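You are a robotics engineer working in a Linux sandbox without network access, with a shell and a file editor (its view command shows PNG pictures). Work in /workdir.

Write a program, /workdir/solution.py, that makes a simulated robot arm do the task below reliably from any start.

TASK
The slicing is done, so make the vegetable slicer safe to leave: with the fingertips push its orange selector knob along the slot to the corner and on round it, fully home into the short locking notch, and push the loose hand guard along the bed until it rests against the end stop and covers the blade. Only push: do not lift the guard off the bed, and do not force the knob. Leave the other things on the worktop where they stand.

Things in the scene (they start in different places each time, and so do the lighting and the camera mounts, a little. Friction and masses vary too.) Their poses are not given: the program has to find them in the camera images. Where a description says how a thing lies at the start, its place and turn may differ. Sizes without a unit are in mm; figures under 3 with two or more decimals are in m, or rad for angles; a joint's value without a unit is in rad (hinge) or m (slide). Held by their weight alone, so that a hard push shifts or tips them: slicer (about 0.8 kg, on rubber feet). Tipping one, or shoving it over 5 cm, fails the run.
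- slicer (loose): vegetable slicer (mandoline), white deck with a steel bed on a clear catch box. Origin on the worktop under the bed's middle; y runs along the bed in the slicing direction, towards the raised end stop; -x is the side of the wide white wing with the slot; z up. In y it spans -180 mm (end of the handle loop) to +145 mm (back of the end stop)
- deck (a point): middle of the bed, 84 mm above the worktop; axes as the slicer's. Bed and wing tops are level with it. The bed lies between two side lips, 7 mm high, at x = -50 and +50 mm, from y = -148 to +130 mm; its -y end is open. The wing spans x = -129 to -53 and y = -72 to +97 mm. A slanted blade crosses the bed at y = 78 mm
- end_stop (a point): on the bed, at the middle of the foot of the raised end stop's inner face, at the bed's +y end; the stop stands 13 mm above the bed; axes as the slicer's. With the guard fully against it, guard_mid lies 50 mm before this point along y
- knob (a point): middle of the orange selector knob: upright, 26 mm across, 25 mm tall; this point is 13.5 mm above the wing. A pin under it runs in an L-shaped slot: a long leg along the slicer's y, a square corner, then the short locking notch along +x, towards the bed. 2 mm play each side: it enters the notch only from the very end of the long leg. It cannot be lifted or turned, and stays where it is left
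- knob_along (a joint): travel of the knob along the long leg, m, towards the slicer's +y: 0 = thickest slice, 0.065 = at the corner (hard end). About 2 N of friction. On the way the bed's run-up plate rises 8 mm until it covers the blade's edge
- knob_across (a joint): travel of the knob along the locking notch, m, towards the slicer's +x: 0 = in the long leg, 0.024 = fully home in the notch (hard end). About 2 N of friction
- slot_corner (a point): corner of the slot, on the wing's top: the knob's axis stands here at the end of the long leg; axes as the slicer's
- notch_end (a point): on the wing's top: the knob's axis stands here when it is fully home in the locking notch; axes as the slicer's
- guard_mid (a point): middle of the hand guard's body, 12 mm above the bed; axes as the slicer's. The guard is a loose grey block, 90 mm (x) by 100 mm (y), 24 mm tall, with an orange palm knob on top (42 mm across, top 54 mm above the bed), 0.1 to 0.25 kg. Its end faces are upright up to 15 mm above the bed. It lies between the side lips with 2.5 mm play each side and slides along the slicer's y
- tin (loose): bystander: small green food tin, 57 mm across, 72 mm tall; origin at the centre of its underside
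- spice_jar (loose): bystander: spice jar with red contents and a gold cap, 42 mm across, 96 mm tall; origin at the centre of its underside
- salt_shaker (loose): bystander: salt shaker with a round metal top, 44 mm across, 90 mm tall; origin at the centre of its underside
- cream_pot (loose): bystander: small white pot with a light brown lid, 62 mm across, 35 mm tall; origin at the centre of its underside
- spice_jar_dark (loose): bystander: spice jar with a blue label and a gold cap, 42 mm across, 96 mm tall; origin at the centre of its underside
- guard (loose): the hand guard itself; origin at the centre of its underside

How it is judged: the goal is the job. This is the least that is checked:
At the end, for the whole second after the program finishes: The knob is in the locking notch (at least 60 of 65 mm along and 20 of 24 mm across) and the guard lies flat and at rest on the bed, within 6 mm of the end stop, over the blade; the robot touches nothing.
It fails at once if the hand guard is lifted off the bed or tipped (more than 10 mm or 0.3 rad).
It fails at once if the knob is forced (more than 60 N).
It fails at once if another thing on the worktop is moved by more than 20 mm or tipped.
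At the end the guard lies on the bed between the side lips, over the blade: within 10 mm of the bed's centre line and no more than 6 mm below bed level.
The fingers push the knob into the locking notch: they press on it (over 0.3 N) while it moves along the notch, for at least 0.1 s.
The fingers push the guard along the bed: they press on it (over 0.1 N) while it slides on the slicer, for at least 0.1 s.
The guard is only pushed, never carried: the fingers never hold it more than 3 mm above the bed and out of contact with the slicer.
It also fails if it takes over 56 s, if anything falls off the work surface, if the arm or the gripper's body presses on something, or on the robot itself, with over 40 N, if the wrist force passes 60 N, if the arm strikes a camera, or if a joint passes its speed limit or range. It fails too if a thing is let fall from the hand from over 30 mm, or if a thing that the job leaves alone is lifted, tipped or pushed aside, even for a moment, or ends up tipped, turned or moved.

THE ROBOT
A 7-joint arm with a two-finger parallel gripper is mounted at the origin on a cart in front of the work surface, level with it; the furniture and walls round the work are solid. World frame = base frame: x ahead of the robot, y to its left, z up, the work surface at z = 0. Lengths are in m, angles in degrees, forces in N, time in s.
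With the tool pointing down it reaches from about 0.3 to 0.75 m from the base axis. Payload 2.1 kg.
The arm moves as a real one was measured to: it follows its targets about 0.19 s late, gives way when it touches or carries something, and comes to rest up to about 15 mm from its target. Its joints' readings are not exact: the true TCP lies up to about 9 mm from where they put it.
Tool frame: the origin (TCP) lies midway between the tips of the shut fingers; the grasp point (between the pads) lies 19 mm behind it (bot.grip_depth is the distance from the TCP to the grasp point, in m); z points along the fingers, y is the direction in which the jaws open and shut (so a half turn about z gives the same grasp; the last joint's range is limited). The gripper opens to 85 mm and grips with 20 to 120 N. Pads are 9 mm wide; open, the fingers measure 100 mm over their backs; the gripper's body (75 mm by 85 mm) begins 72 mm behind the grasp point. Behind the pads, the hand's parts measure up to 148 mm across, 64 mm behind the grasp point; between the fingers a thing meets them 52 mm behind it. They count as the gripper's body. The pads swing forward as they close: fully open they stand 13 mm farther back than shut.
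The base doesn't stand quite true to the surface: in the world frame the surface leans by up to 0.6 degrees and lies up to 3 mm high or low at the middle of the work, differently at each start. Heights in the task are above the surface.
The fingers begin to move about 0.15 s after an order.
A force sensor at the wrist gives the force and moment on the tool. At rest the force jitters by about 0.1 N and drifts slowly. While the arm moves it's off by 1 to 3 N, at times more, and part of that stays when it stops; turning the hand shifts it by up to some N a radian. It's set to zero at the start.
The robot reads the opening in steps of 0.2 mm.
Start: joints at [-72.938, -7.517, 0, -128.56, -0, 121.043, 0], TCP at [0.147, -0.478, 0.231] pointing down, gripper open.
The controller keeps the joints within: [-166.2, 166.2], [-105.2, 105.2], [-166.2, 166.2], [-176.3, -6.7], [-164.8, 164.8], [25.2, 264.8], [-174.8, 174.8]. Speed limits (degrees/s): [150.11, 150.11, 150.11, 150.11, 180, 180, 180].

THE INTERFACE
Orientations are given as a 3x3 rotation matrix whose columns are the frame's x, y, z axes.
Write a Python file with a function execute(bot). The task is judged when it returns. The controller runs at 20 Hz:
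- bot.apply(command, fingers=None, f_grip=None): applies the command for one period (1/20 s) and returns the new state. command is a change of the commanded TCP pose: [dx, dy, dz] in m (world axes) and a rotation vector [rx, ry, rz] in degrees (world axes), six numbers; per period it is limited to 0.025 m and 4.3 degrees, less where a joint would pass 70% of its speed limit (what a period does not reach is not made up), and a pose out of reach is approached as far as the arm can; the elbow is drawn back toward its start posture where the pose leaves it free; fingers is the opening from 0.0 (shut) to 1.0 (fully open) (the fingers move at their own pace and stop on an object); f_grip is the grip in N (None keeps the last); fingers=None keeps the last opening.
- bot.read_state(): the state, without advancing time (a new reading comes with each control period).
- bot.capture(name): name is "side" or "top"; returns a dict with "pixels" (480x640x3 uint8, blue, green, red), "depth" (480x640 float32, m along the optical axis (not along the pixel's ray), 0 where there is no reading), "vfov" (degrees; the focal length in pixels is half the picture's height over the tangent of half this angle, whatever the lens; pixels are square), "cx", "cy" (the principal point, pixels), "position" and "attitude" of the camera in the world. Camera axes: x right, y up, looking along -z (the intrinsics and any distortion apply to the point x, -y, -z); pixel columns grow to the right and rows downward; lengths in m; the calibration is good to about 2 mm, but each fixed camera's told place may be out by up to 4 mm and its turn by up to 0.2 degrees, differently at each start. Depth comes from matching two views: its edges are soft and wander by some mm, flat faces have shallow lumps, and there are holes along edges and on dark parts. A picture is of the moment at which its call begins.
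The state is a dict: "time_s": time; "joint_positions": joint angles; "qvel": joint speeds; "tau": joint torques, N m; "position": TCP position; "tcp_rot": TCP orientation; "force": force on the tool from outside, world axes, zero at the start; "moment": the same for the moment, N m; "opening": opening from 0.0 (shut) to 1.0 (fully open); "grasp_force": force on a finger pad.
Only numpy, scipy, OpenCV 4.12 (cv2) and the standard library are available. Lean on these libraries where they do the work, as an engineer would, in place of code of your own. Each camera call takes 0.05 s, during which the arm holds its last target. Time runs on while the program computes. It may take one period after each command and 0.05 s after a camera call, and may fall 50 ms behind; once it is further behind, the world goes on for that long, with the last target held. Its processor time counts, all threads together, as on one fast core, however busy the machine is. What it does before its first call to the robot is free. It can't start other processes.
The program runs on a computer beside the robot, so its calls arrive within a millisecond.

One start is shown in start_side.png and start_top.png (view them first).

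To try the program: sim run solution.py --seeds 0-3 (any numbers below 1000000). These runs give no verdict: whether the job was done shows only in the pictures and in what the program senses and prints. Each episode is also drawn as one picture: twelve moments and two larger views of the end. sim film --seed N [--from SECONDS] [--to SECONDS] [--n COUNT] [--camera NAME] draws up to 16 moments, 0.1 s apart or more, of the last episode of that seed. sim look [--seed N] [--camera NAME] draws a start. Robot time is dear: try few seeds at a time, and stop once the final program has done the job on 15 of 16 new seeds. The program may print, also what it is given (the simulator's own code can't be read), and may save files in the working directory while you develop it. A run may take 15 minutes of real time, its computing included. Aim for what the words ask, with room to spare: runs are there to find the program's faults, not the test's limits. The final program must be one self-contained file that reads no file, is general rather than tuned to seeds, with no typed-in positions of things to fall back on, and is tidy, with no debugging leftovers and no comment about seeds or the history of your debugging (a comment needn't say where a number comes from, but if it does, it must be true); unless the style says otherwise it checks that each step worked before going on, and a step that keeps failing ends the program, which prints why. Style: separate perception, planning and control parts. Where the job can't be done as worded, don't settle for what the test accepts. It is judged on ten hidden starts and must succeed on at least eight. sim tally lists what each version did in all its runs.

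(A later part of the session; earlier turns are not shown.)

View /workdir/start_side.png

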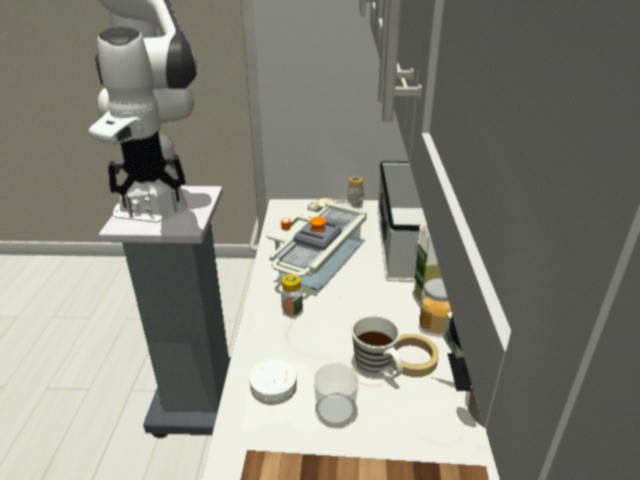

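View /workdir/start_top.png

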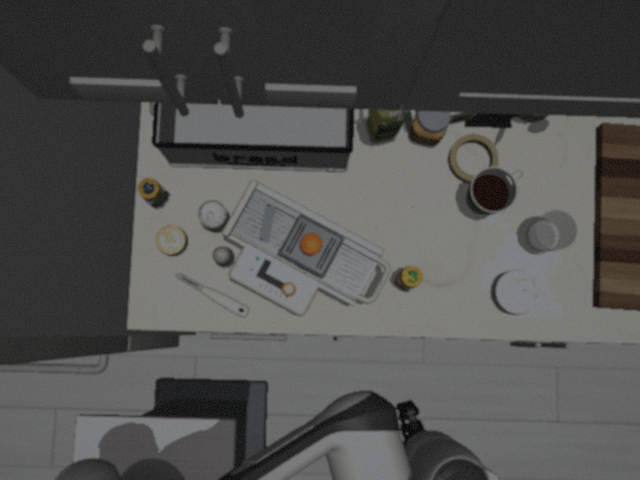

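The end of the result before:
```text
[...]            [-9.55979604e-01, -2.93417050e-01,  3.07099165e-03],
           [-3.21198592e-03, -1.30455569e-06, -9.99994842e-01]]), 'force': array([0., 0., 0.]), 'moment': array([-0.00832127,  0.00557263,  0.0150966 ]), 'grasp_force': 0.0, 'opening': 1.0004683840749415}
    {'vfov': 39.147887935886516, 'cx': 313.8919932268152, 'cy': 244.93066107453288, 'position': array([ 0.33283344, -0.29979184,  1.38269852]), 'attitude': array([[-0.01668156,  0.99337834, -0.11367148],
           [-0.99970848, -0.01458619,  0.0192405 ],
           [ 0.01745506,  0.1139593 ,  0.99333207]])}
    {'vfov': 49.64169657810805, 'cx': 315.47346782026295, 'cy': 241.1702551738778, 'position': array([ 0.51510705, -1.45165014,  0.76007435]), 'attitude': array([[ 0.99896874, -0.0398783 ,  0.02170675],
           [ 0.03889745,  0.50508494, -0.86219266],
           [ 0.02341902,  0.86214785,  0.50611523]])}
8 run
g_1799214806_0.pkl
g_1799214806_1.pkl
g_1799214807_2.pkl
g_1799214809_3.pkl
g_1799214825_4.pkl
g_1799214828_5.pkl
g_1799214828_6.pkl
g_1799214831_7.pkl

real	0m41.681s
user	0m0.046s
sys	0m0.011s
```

```bash
cd /workdir; cat > viz.py <<'E'
import numpy as np, cv2, pickle, glob
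def load(): return [pickle.load(open(f,'rb')) for f in sorted(glob.glob('data/g_*.pkl'),key=lambda f:int(f.split('_')[-1][:-4]))]
def cloud(c,d=None):
    d=c['depth'] if d is None else d
    f=240/np.tan(np.radians(c['vfov']/2)); v,u=np.mgrid[:480,:640]
    P=np.stack([(u-c['cx'])/f*d,-(v-c['cy'])/f*d,-d],-1)
    return P@c['attitude'].T+c['position']
def proj(c,P):
    f=240/np.tan(np.radians(c['vfov']/2)); Q=(P-c['position'])@c['attitude']
    return np.stack([c['cx']+f*Q[...,0]/-Q[...,2],c['cy']-f*Q[...,1]/-Q[...,2]],-1)
if __name__=='__main__':
    D=load(); A=[];B=[]
    for g in D:
        c=g['top'][0]
        x,y=np.meshgrid(np.arange(.72,.28,-.001),np.arange(.2,-.4,-.001),indexing='ij')
        uv=proj(c,np.stack([x,y,0*x+.084],-1)).astype('f4')
        im=np.mean([k['pixels'] for k in g['top']],0)
        im=cv2.remap(im.astype('f4'),uv,None,cv2.INTER_CUBIC); im=np.clip(im*240/np.percentile(im,99),0,255).astype('u1')
        Z=cloud(c)[...,2].astype('f4'); Z[c['depth']==0]=-1
        z=cv2.remap(Z,uv,None,cv2.INTER_NEAREST)
        h=cv2.applyColorMap(np.clip((z+.01)/.17*255,0,255).astype('u1'),cv2.COLORMAP_TURBO); h[z==-1]=0
        A.append(im);B.append(h)
    cv2.imwrite('pics/a.png',np.vstack([np.hstack(A[:3]),np.hstack(A[3:6]),np.hstack(A[6:8]+[B[7]])]))
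    cv2.imwrite('pics/b.png',np.vstack([np.hstack(B[:3]),np.hstack(B[3:6])]))
E
python3 viz.py
```

View /workdir/pics/a.png

View /workdir/pics/b.png

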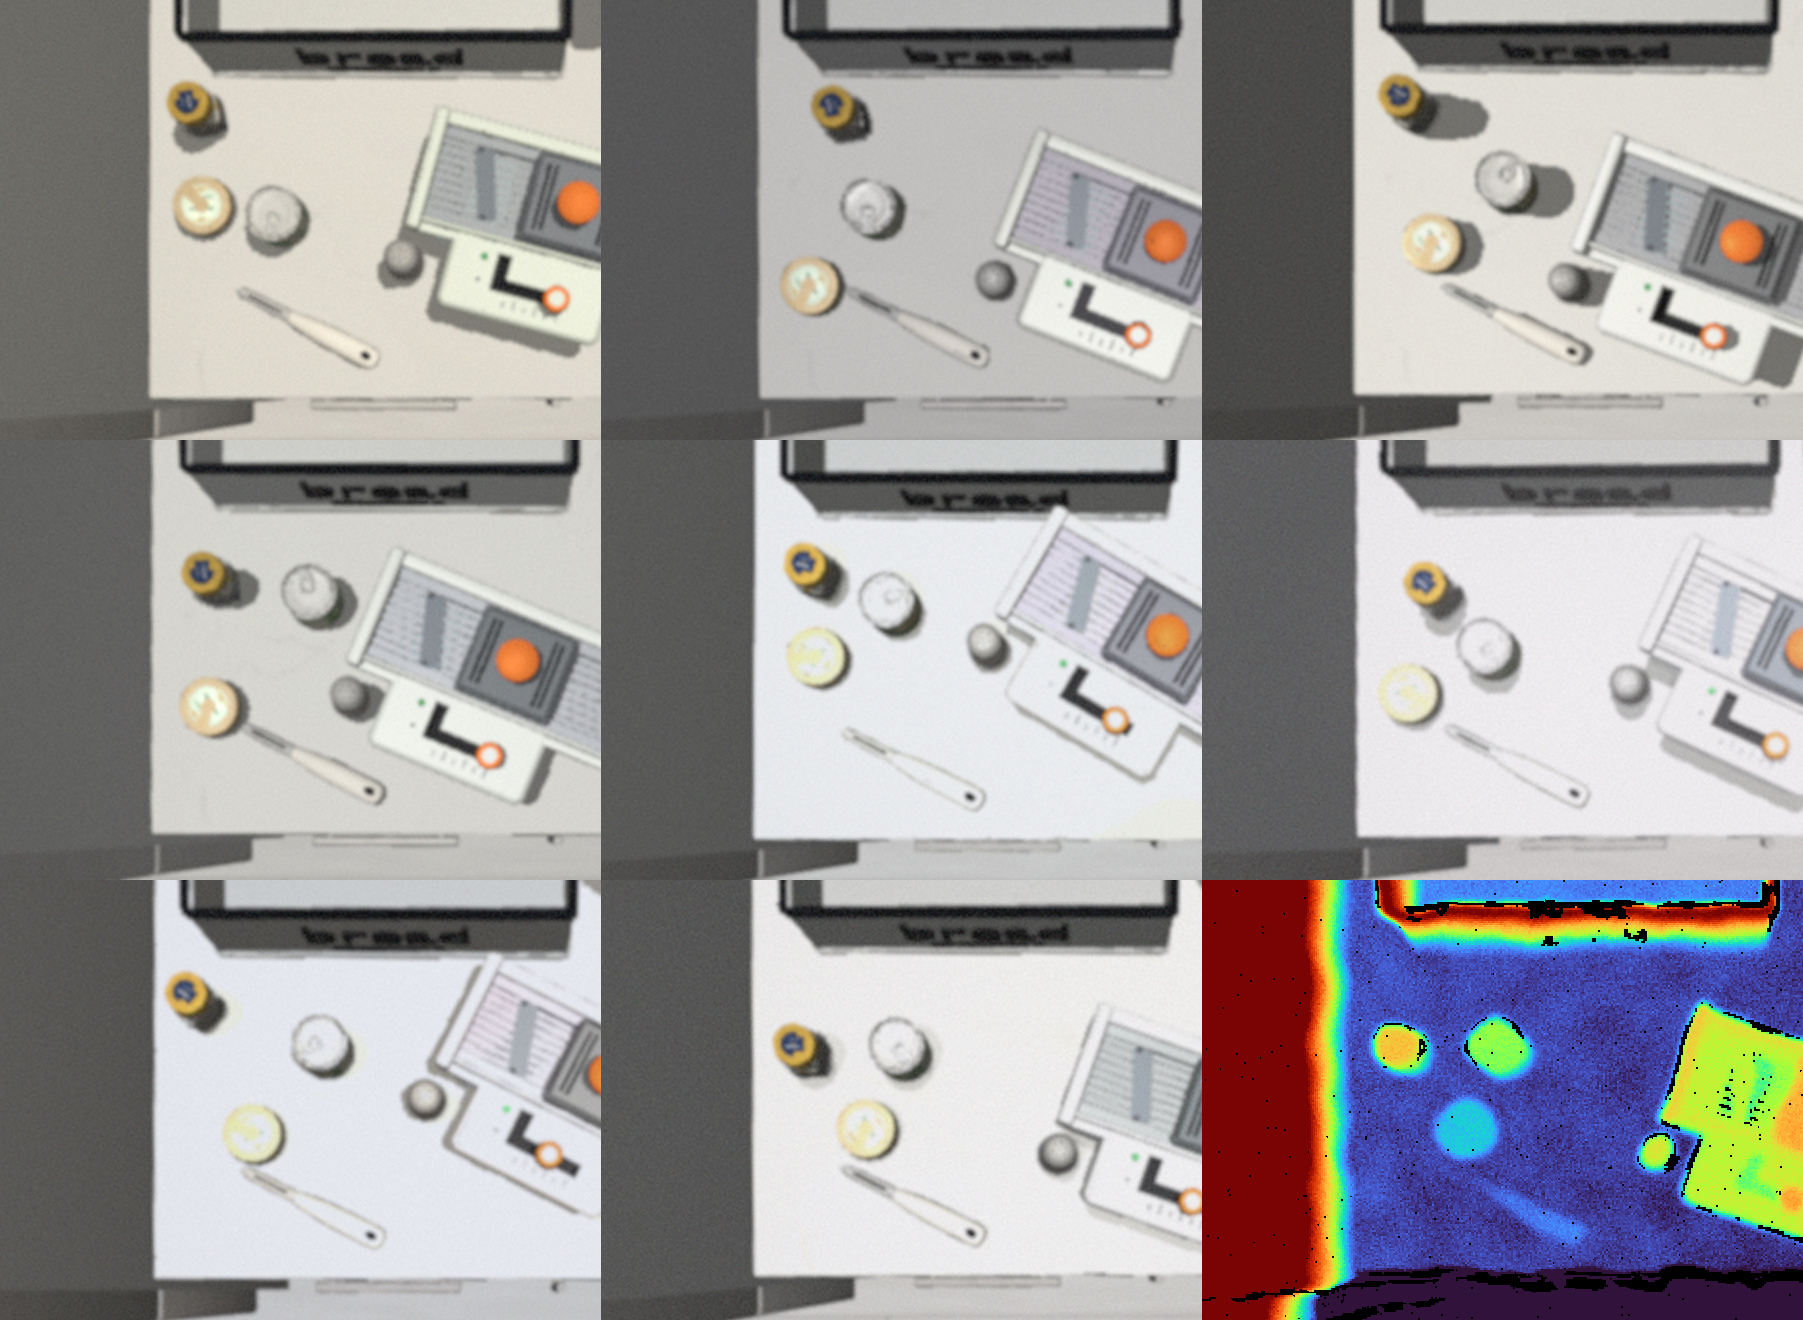

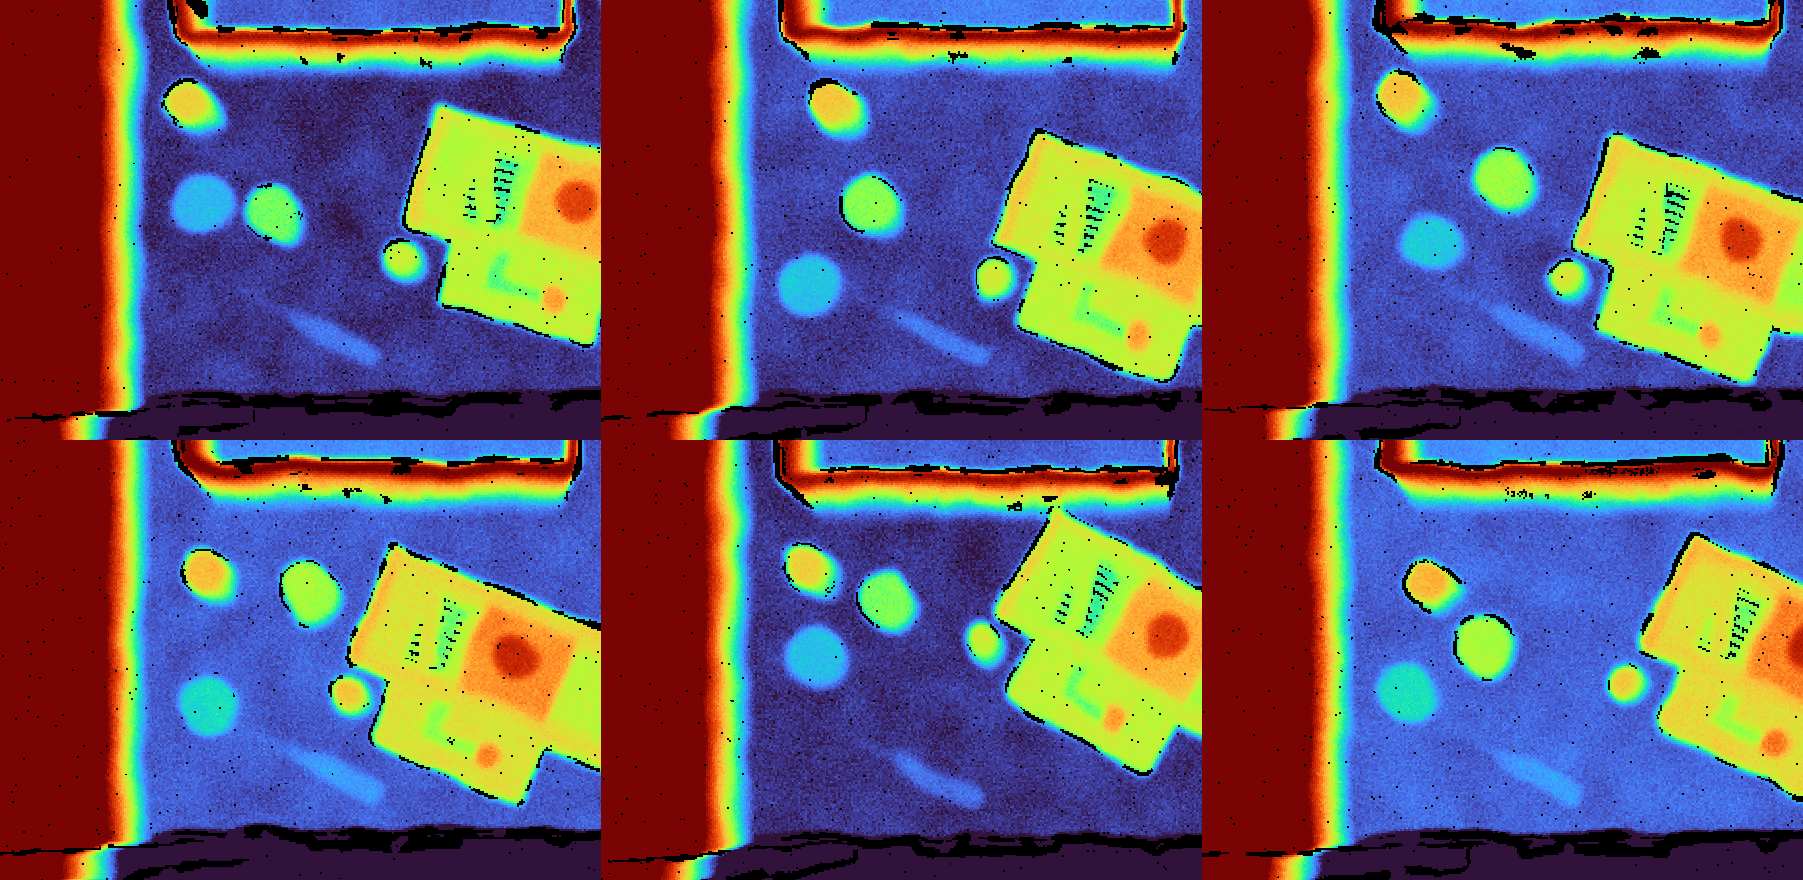

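```bash
cd /workdir; cat > viz2.py <<'E'
from viz import *
D=load(); A=[];B=[]
for g in D:
    c=g['top'][0]
    x,y=np.meshgrid(np.arange(.68,.30,-.001),np.arange(-.08,-.62,-.001),indexing='ij')
    uv=proj(c,np.stack([x,y,0*x+.084],-1)).astype('f4')
    im=np.mean([k['pixels'] for k in g['top']],0)
    im=cv2.remap(im.astype('f4'),uv,None,cv2.INTER_CUBIC); im=np.clip(im*240/np.percentile(im,99),0,255).astype('u1')
    A.append(im)
    print(np.std(g['top'][0]['depth'][200:300,420:440]-g['top'][1]['depth'][200:300,420:440]))
Z=cloud(c)[...,2].astype('f4'); Z[c['depth']==0]=-1
z=cv2.remap(Z,uv,None,cv2.INTER_NEAREST)
h=cv2.applyColorMap(np.clip((z-.06)/.09*255,0,255).astype('u1'),cv2.COLORMAP_TURBO); h[z==-1]=0
A.append(h)
cv2.imwrite('pics/a.png',np.vstack([np.hstack(A[:3]),np.hstack(A[3:6]),np.hstack(A[6:9])]))
# environment
g=D[0]; P=np.vstack([cloud(g[n][0])[g[n][0]['depth']>0] for n in('top','side')])
im=np.zeros((1100,1800,3),'u1')
m=(P[:,1]>-.7)&(P[:,1]<0.0)&(P[:,2]>-.05)&(P[:,2]<1.0)&(P[:,0]>0)&(P[:,0]<.9)
im[(1040-P[m,2]*1000).astype(int),(P[m,0]*1000).astype(int)]=255
m=(P[:,0]>.25)&(P[:,0]<0.62)&(P[:,2]>-.05)&(P[:,2]<1.0)&(P[:,1]>-.7)&(P[:,1]<.19)
im[(1040-P[m,2]*1000).astype(int),(1100-P[m,1]*1000).astype(int).clip(0,1799)]=255
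im[40::100]=(0,0,160); im[:,::100]=(0,0,160)
cv2.imwrite('pics/b.png',im)
s=cv2.resize(np.mean([k['pixels'] for k in g['side']],0).astype('u1')[170:330,230:430],None,fx=5,fy=5,interpolation=cv2.INTER_CUBIC); cv2.imwrite('pics/c.png',s)
E
python3 viz2.py
```

View /workdir/pics/a.png

View /workdir/pics/b.png

View /workdir/pics/c.png

```text
0.29414248
0.24830087
0.2272364
0.2101185
0.178319
0.3643135
0.35425746
0.3254697
```

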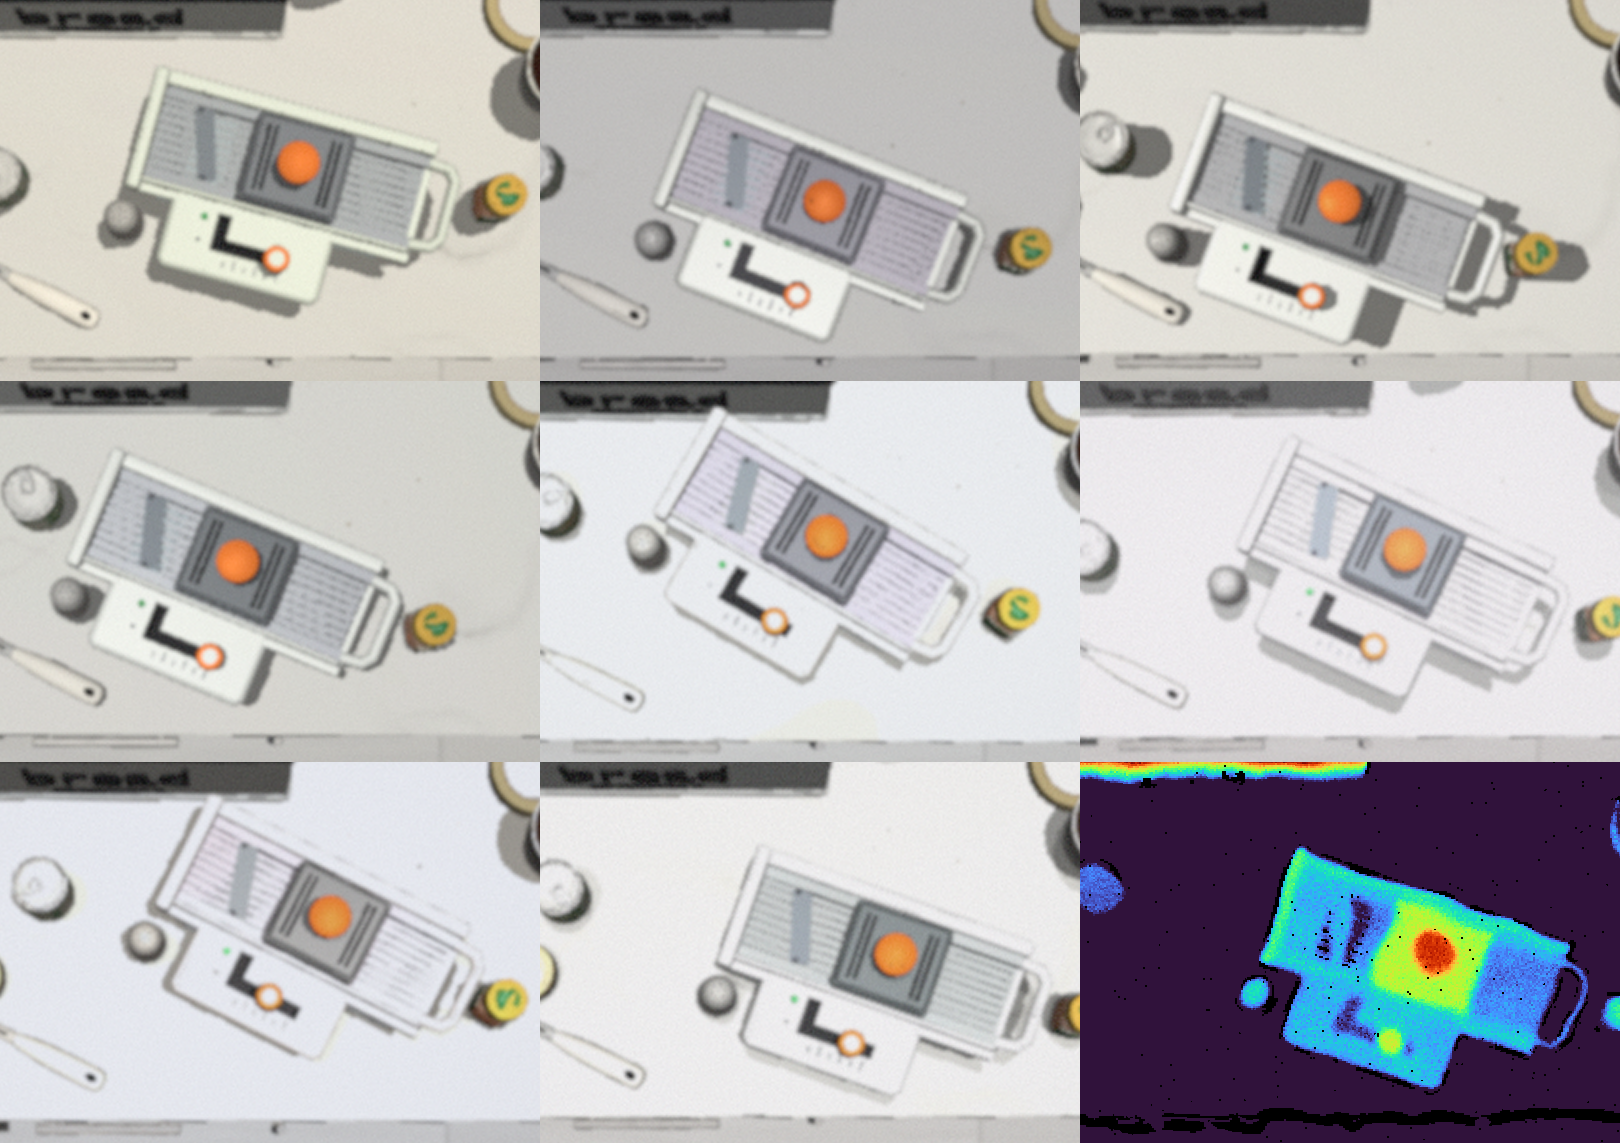

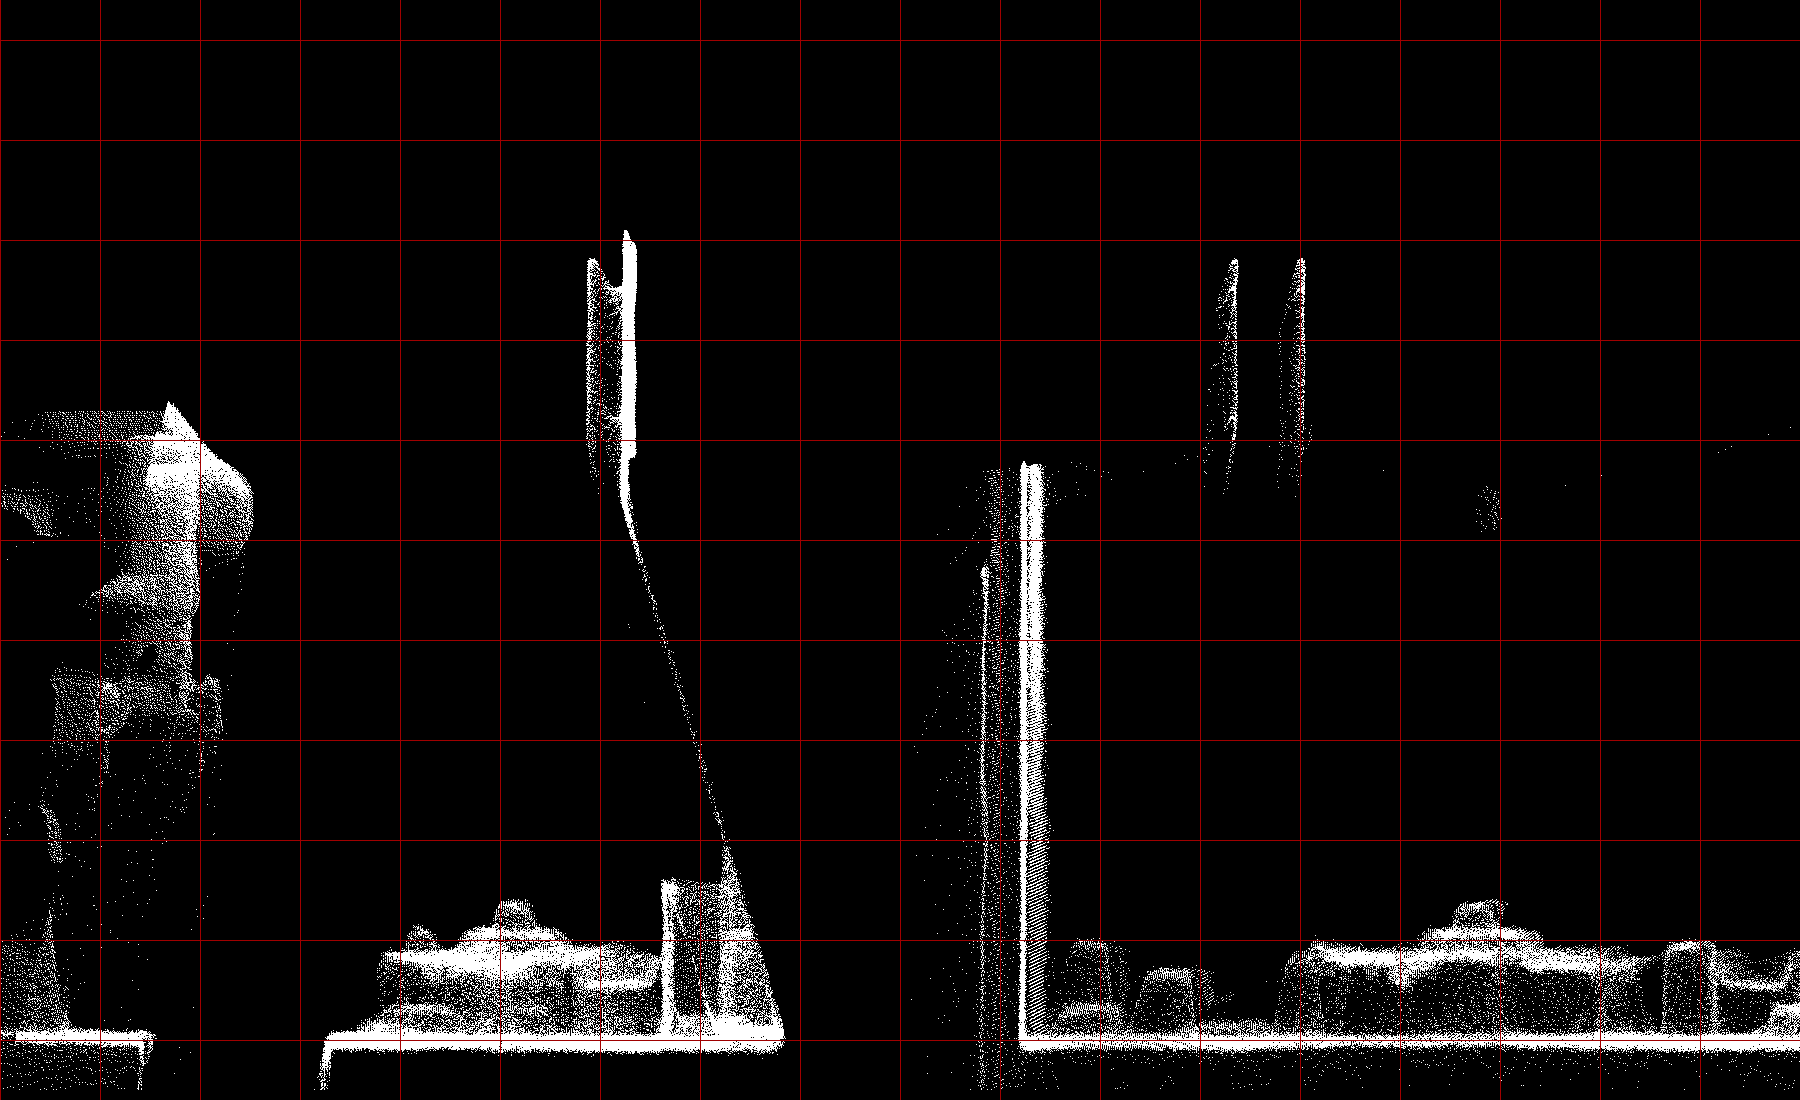

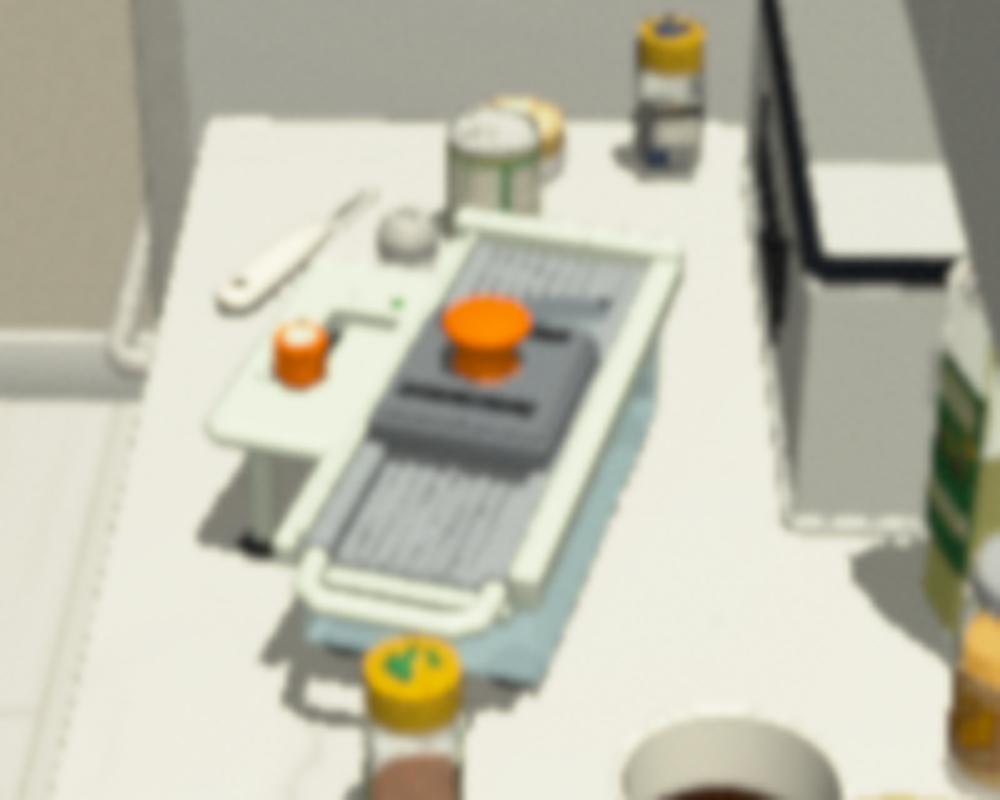

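```bash
cd /workdir; cat > fit0.py <<'E'
from viz import *
from scipy.optimize import least_squares
from scipy.special import expit
D=load(); A=[];H=[]
def R(a): return np.array([[np.cos(a),-np.sin(a)],[np.sin(a),np.cos(a)]])
def box(q,x0,x1,y0,y1): return np.minimum(np.minimum(q[...,0]-x0,x1-q[...,0]),np.minimum(q[...,1]-y0,y1-q[...,1]))
for g in D:
    c=g['top'][0]; im=np.mean([k['pixels'] for k in g['top']],0)
    d=np.ma.median(np.ma.masked_equal([k['depth'] for k in g['top']],0),0).filled(0)
    P=cloud(c,d); hsv=cv2.cvtColor(im.astype('u1'),cv2.COLOR_BGR2HSV)
    m=(hsv[...,0]<22)&(hsv[...,1]>100)&(P[...,2]>.07)&(P[...,2]<.16)&(P[...,0]<.65)&(P[...,1]>-.5)
    n,l,st,ce=cv2.connectedComponentsWithStats(m.astype('u1'))
    bl=[(st[i,4],np.median(P[l==i],0).round(3),np.median(hsv[l==i],0)) for i in range(1,n) if st[i,4]>15]
    for b in bl: print('   ',b)
    palm=max(bl,key=lambda b:b[1][2])[1]
    near=(np.linalg.norm(P[...,:2]-palm[:2],axis=-1)<.22)&(d>0)
    z0=np.median(P[near&(P[...,2]>.07)&(P[...,2]<.1),2]); zt=np.median(P[near&(abs(P[...,2])<.02),2])
    v,u=np.nonzero(near); r=cloud(c,np.ones_like(d))[near]-c['position']; Q=(c['position']+r*((z0-c['position'][2])/r[:,2])[:,None])[:,:2]
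    occ=(P[near,2]>z0-.025)*1.
    def res(p):
        q=(Q-p[:2])@R(p[2]); s=np.maximum(box(q,-.062,.062,-.148,.145),box(q,-.129,0,-.072,.097))
        return expit(s/.003)-occ
    p=least_squares(res,[*palm[:2],-.35],loss='soft_l1',f_scale=.3).x
    print(p[:2].round(4),np.degrees(p[2]).round(1),z0.round(4),zt.round(4),'palm',((palm[:2]-p[:2])@R(p[2])).round(4))
    x,y=np.meshgrid(np.arange(.08,-.15,-.0005),np.arange(.17,-.2,-.0005),indexing='ij')
    W=np.stack([x,y],-1)@R(p[2]).T+p[:2]
    uv=proj(c,np.dstack([W,0*x+z0])).astype('f4')
    a=cv2.remap(im.astype('f4'),uv,None,cv2.INTER_CUBIC); A.append(np.clip(a*240/np.percentile(a,99),0,255))
    Z=P[...,2].astype('f4')-z0; Z[d==0]=np.nan; H.append(cv2.remap(Z.astype('f4'),uv,None,cv2.INTER_NEAREST))
a=np.mean(A,0).astype('u1'); h=np.nanmean(H,0); h=cv2.applyColorMap(np.clip((np.nan_to_num(h,nan=-1)+.02)/.05*255,0,255).astype('u1'),cv2.COLORMAP_TURBO)
o=np.vstack([a,h]); o=cv2.resize(o,None,fx=2,fy=2)
for k in range(0,o.shape[1],80): o[:,k+40 if k+40<o.shape[1] else 0]//=2; cv2.putText(o,str(160-k//4),(k+42,12),0,.45,(0,0,255))
for k in range(0,920,80): o[k]//=2;o[k+920]//=2; cv2.putText(o,str(80-k//4),(0,k+12),0,.45,(0,0,255))
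cv2.imwrite('pics/a.png',o)
E
python3 fit0.py
```

View /workdir/pics/a.png

```text
    (np.int32(249), array([0.615, 0.008, 0.09 ]), array([ 20., 151., 107.]))
    (np.int32(398), array([ 0.511, -0.375,  0.13 ]), array([ 11., 191., 140.]))
    (np.int32(91), array([ 0.42 , -0.352,  0.102]), array([ 11., 139., 142.]))
[ 0.5176 -0.3587] -15.1 0.0821 -0.0024 palm [-0.0021 -0.0175]
    (np.int32(218), array([ 0.607, -0.037,  0.094]), array([ 21. , 145. , 110.5]))
    (np.int32(360), array([ 0.473, -0.362,  0.135]), array([ 11., 188., 148.]))
    (np.int32(63), array([ 0.385, -0.335,  0.103]), array([ 10., 126., 154.]))
[ 0.4817 -0.3472] -21.5 0.0837 0.0012 palm [-0.0026 -0.017 ]
    (np.int32(231), array([ 0.618, -0.003,  0.096]), array([ 21., 149., 113.]))
    (np.int32(391), array([ 0.473, -0.339,  0.136]), array([ 11., 189., 152.]))
    (np.int32(83), array([ 0.383, -0.311,  0.099]), array([ 10., 135., 145.]))
[ 0.4791 -0.3255] -20.2 0.0845 0.0014 palm [-0.001  -0.0148]
    (np.int32(204), array([ 0.583, -0.008,  0.098]), array([ 21., 144., 110.]))
    (np.int32(398), array([ 0.493, -0.316,  0.14 ]), array([ 12., 189., 148.]))
    (np.int32(82), array([ 0.433, -0.495,  0.101]), array([ 21., 152., 104.]))
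    (np.int32(88), array([ 0.404, -0.288,  0.107]), array([ 10. , 137. , 150.5]))
[ 0.5008 -0.3036] -22.6 0.0895 0.0068 palm [-0.0024 -0.0144]
    (np.int32(147), array([ 0.597, -0.005,  0.09 ]), array([ 21., 148., 133.]))
    (np.int32(376), array([ 0.518, -0.364,  0.133]), array([ 14., 182., 143.]))
    (np.int32(73), array([ 0.438, -0.313,  0.1  ]), array([ 15., 128., 134.]))
[ 0.5289 -0.3479] -30.0 0.0822 -0.001 palm [-0.0014 -0.0194]
    (np.int32(201), array([ 0.573, -0.028,  0.102]), array([ 21., 133., 115.]))
    (np.int32(350), array([ 0.503, -0.401,  0.144]), array([ 14., 150., 124.]))
    (np.int32(44), array([ 0.41 , -0.368,  0.112]), array([ 16. , 110.5, 116.5]))
[ 0.5083 -0.3927] -25.0 0.0911 0.0093 palm [-0.0012 -0.0098]
    (np.int32(182), array([0.606, 0.013, 0.093]), array([ 20. , 148.5, 132. ]))
    (np.int32(362), array([ 0.518, -0.406,  0.133]), array([ 14., 181., 140.]))
    (np.int32(66), array([ 0.441, -0.345,  0.099]), array([ 15. , 133. , 127.5]))
[ 0.5282 -0.3898] -26.9 0.0823 -0.0018 palm [-0.0017 -0.0191]
    (np.int32(227), array([0.548, 0.001, 0.097]), array([ 21., 149., 104.]))
    (np.int32(397), array([ 0.481, -0.43 ,  0.136]), array([ 14., 184., 123.]))
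    (np.int32(80), array([ 0.397, -0.388,  0.099]), array([ 15., 127., 112.]))
[ 0.4916 -0.4118] -19.2 0.0828 -0.0013 palm [-0.004  -0.0207]
```

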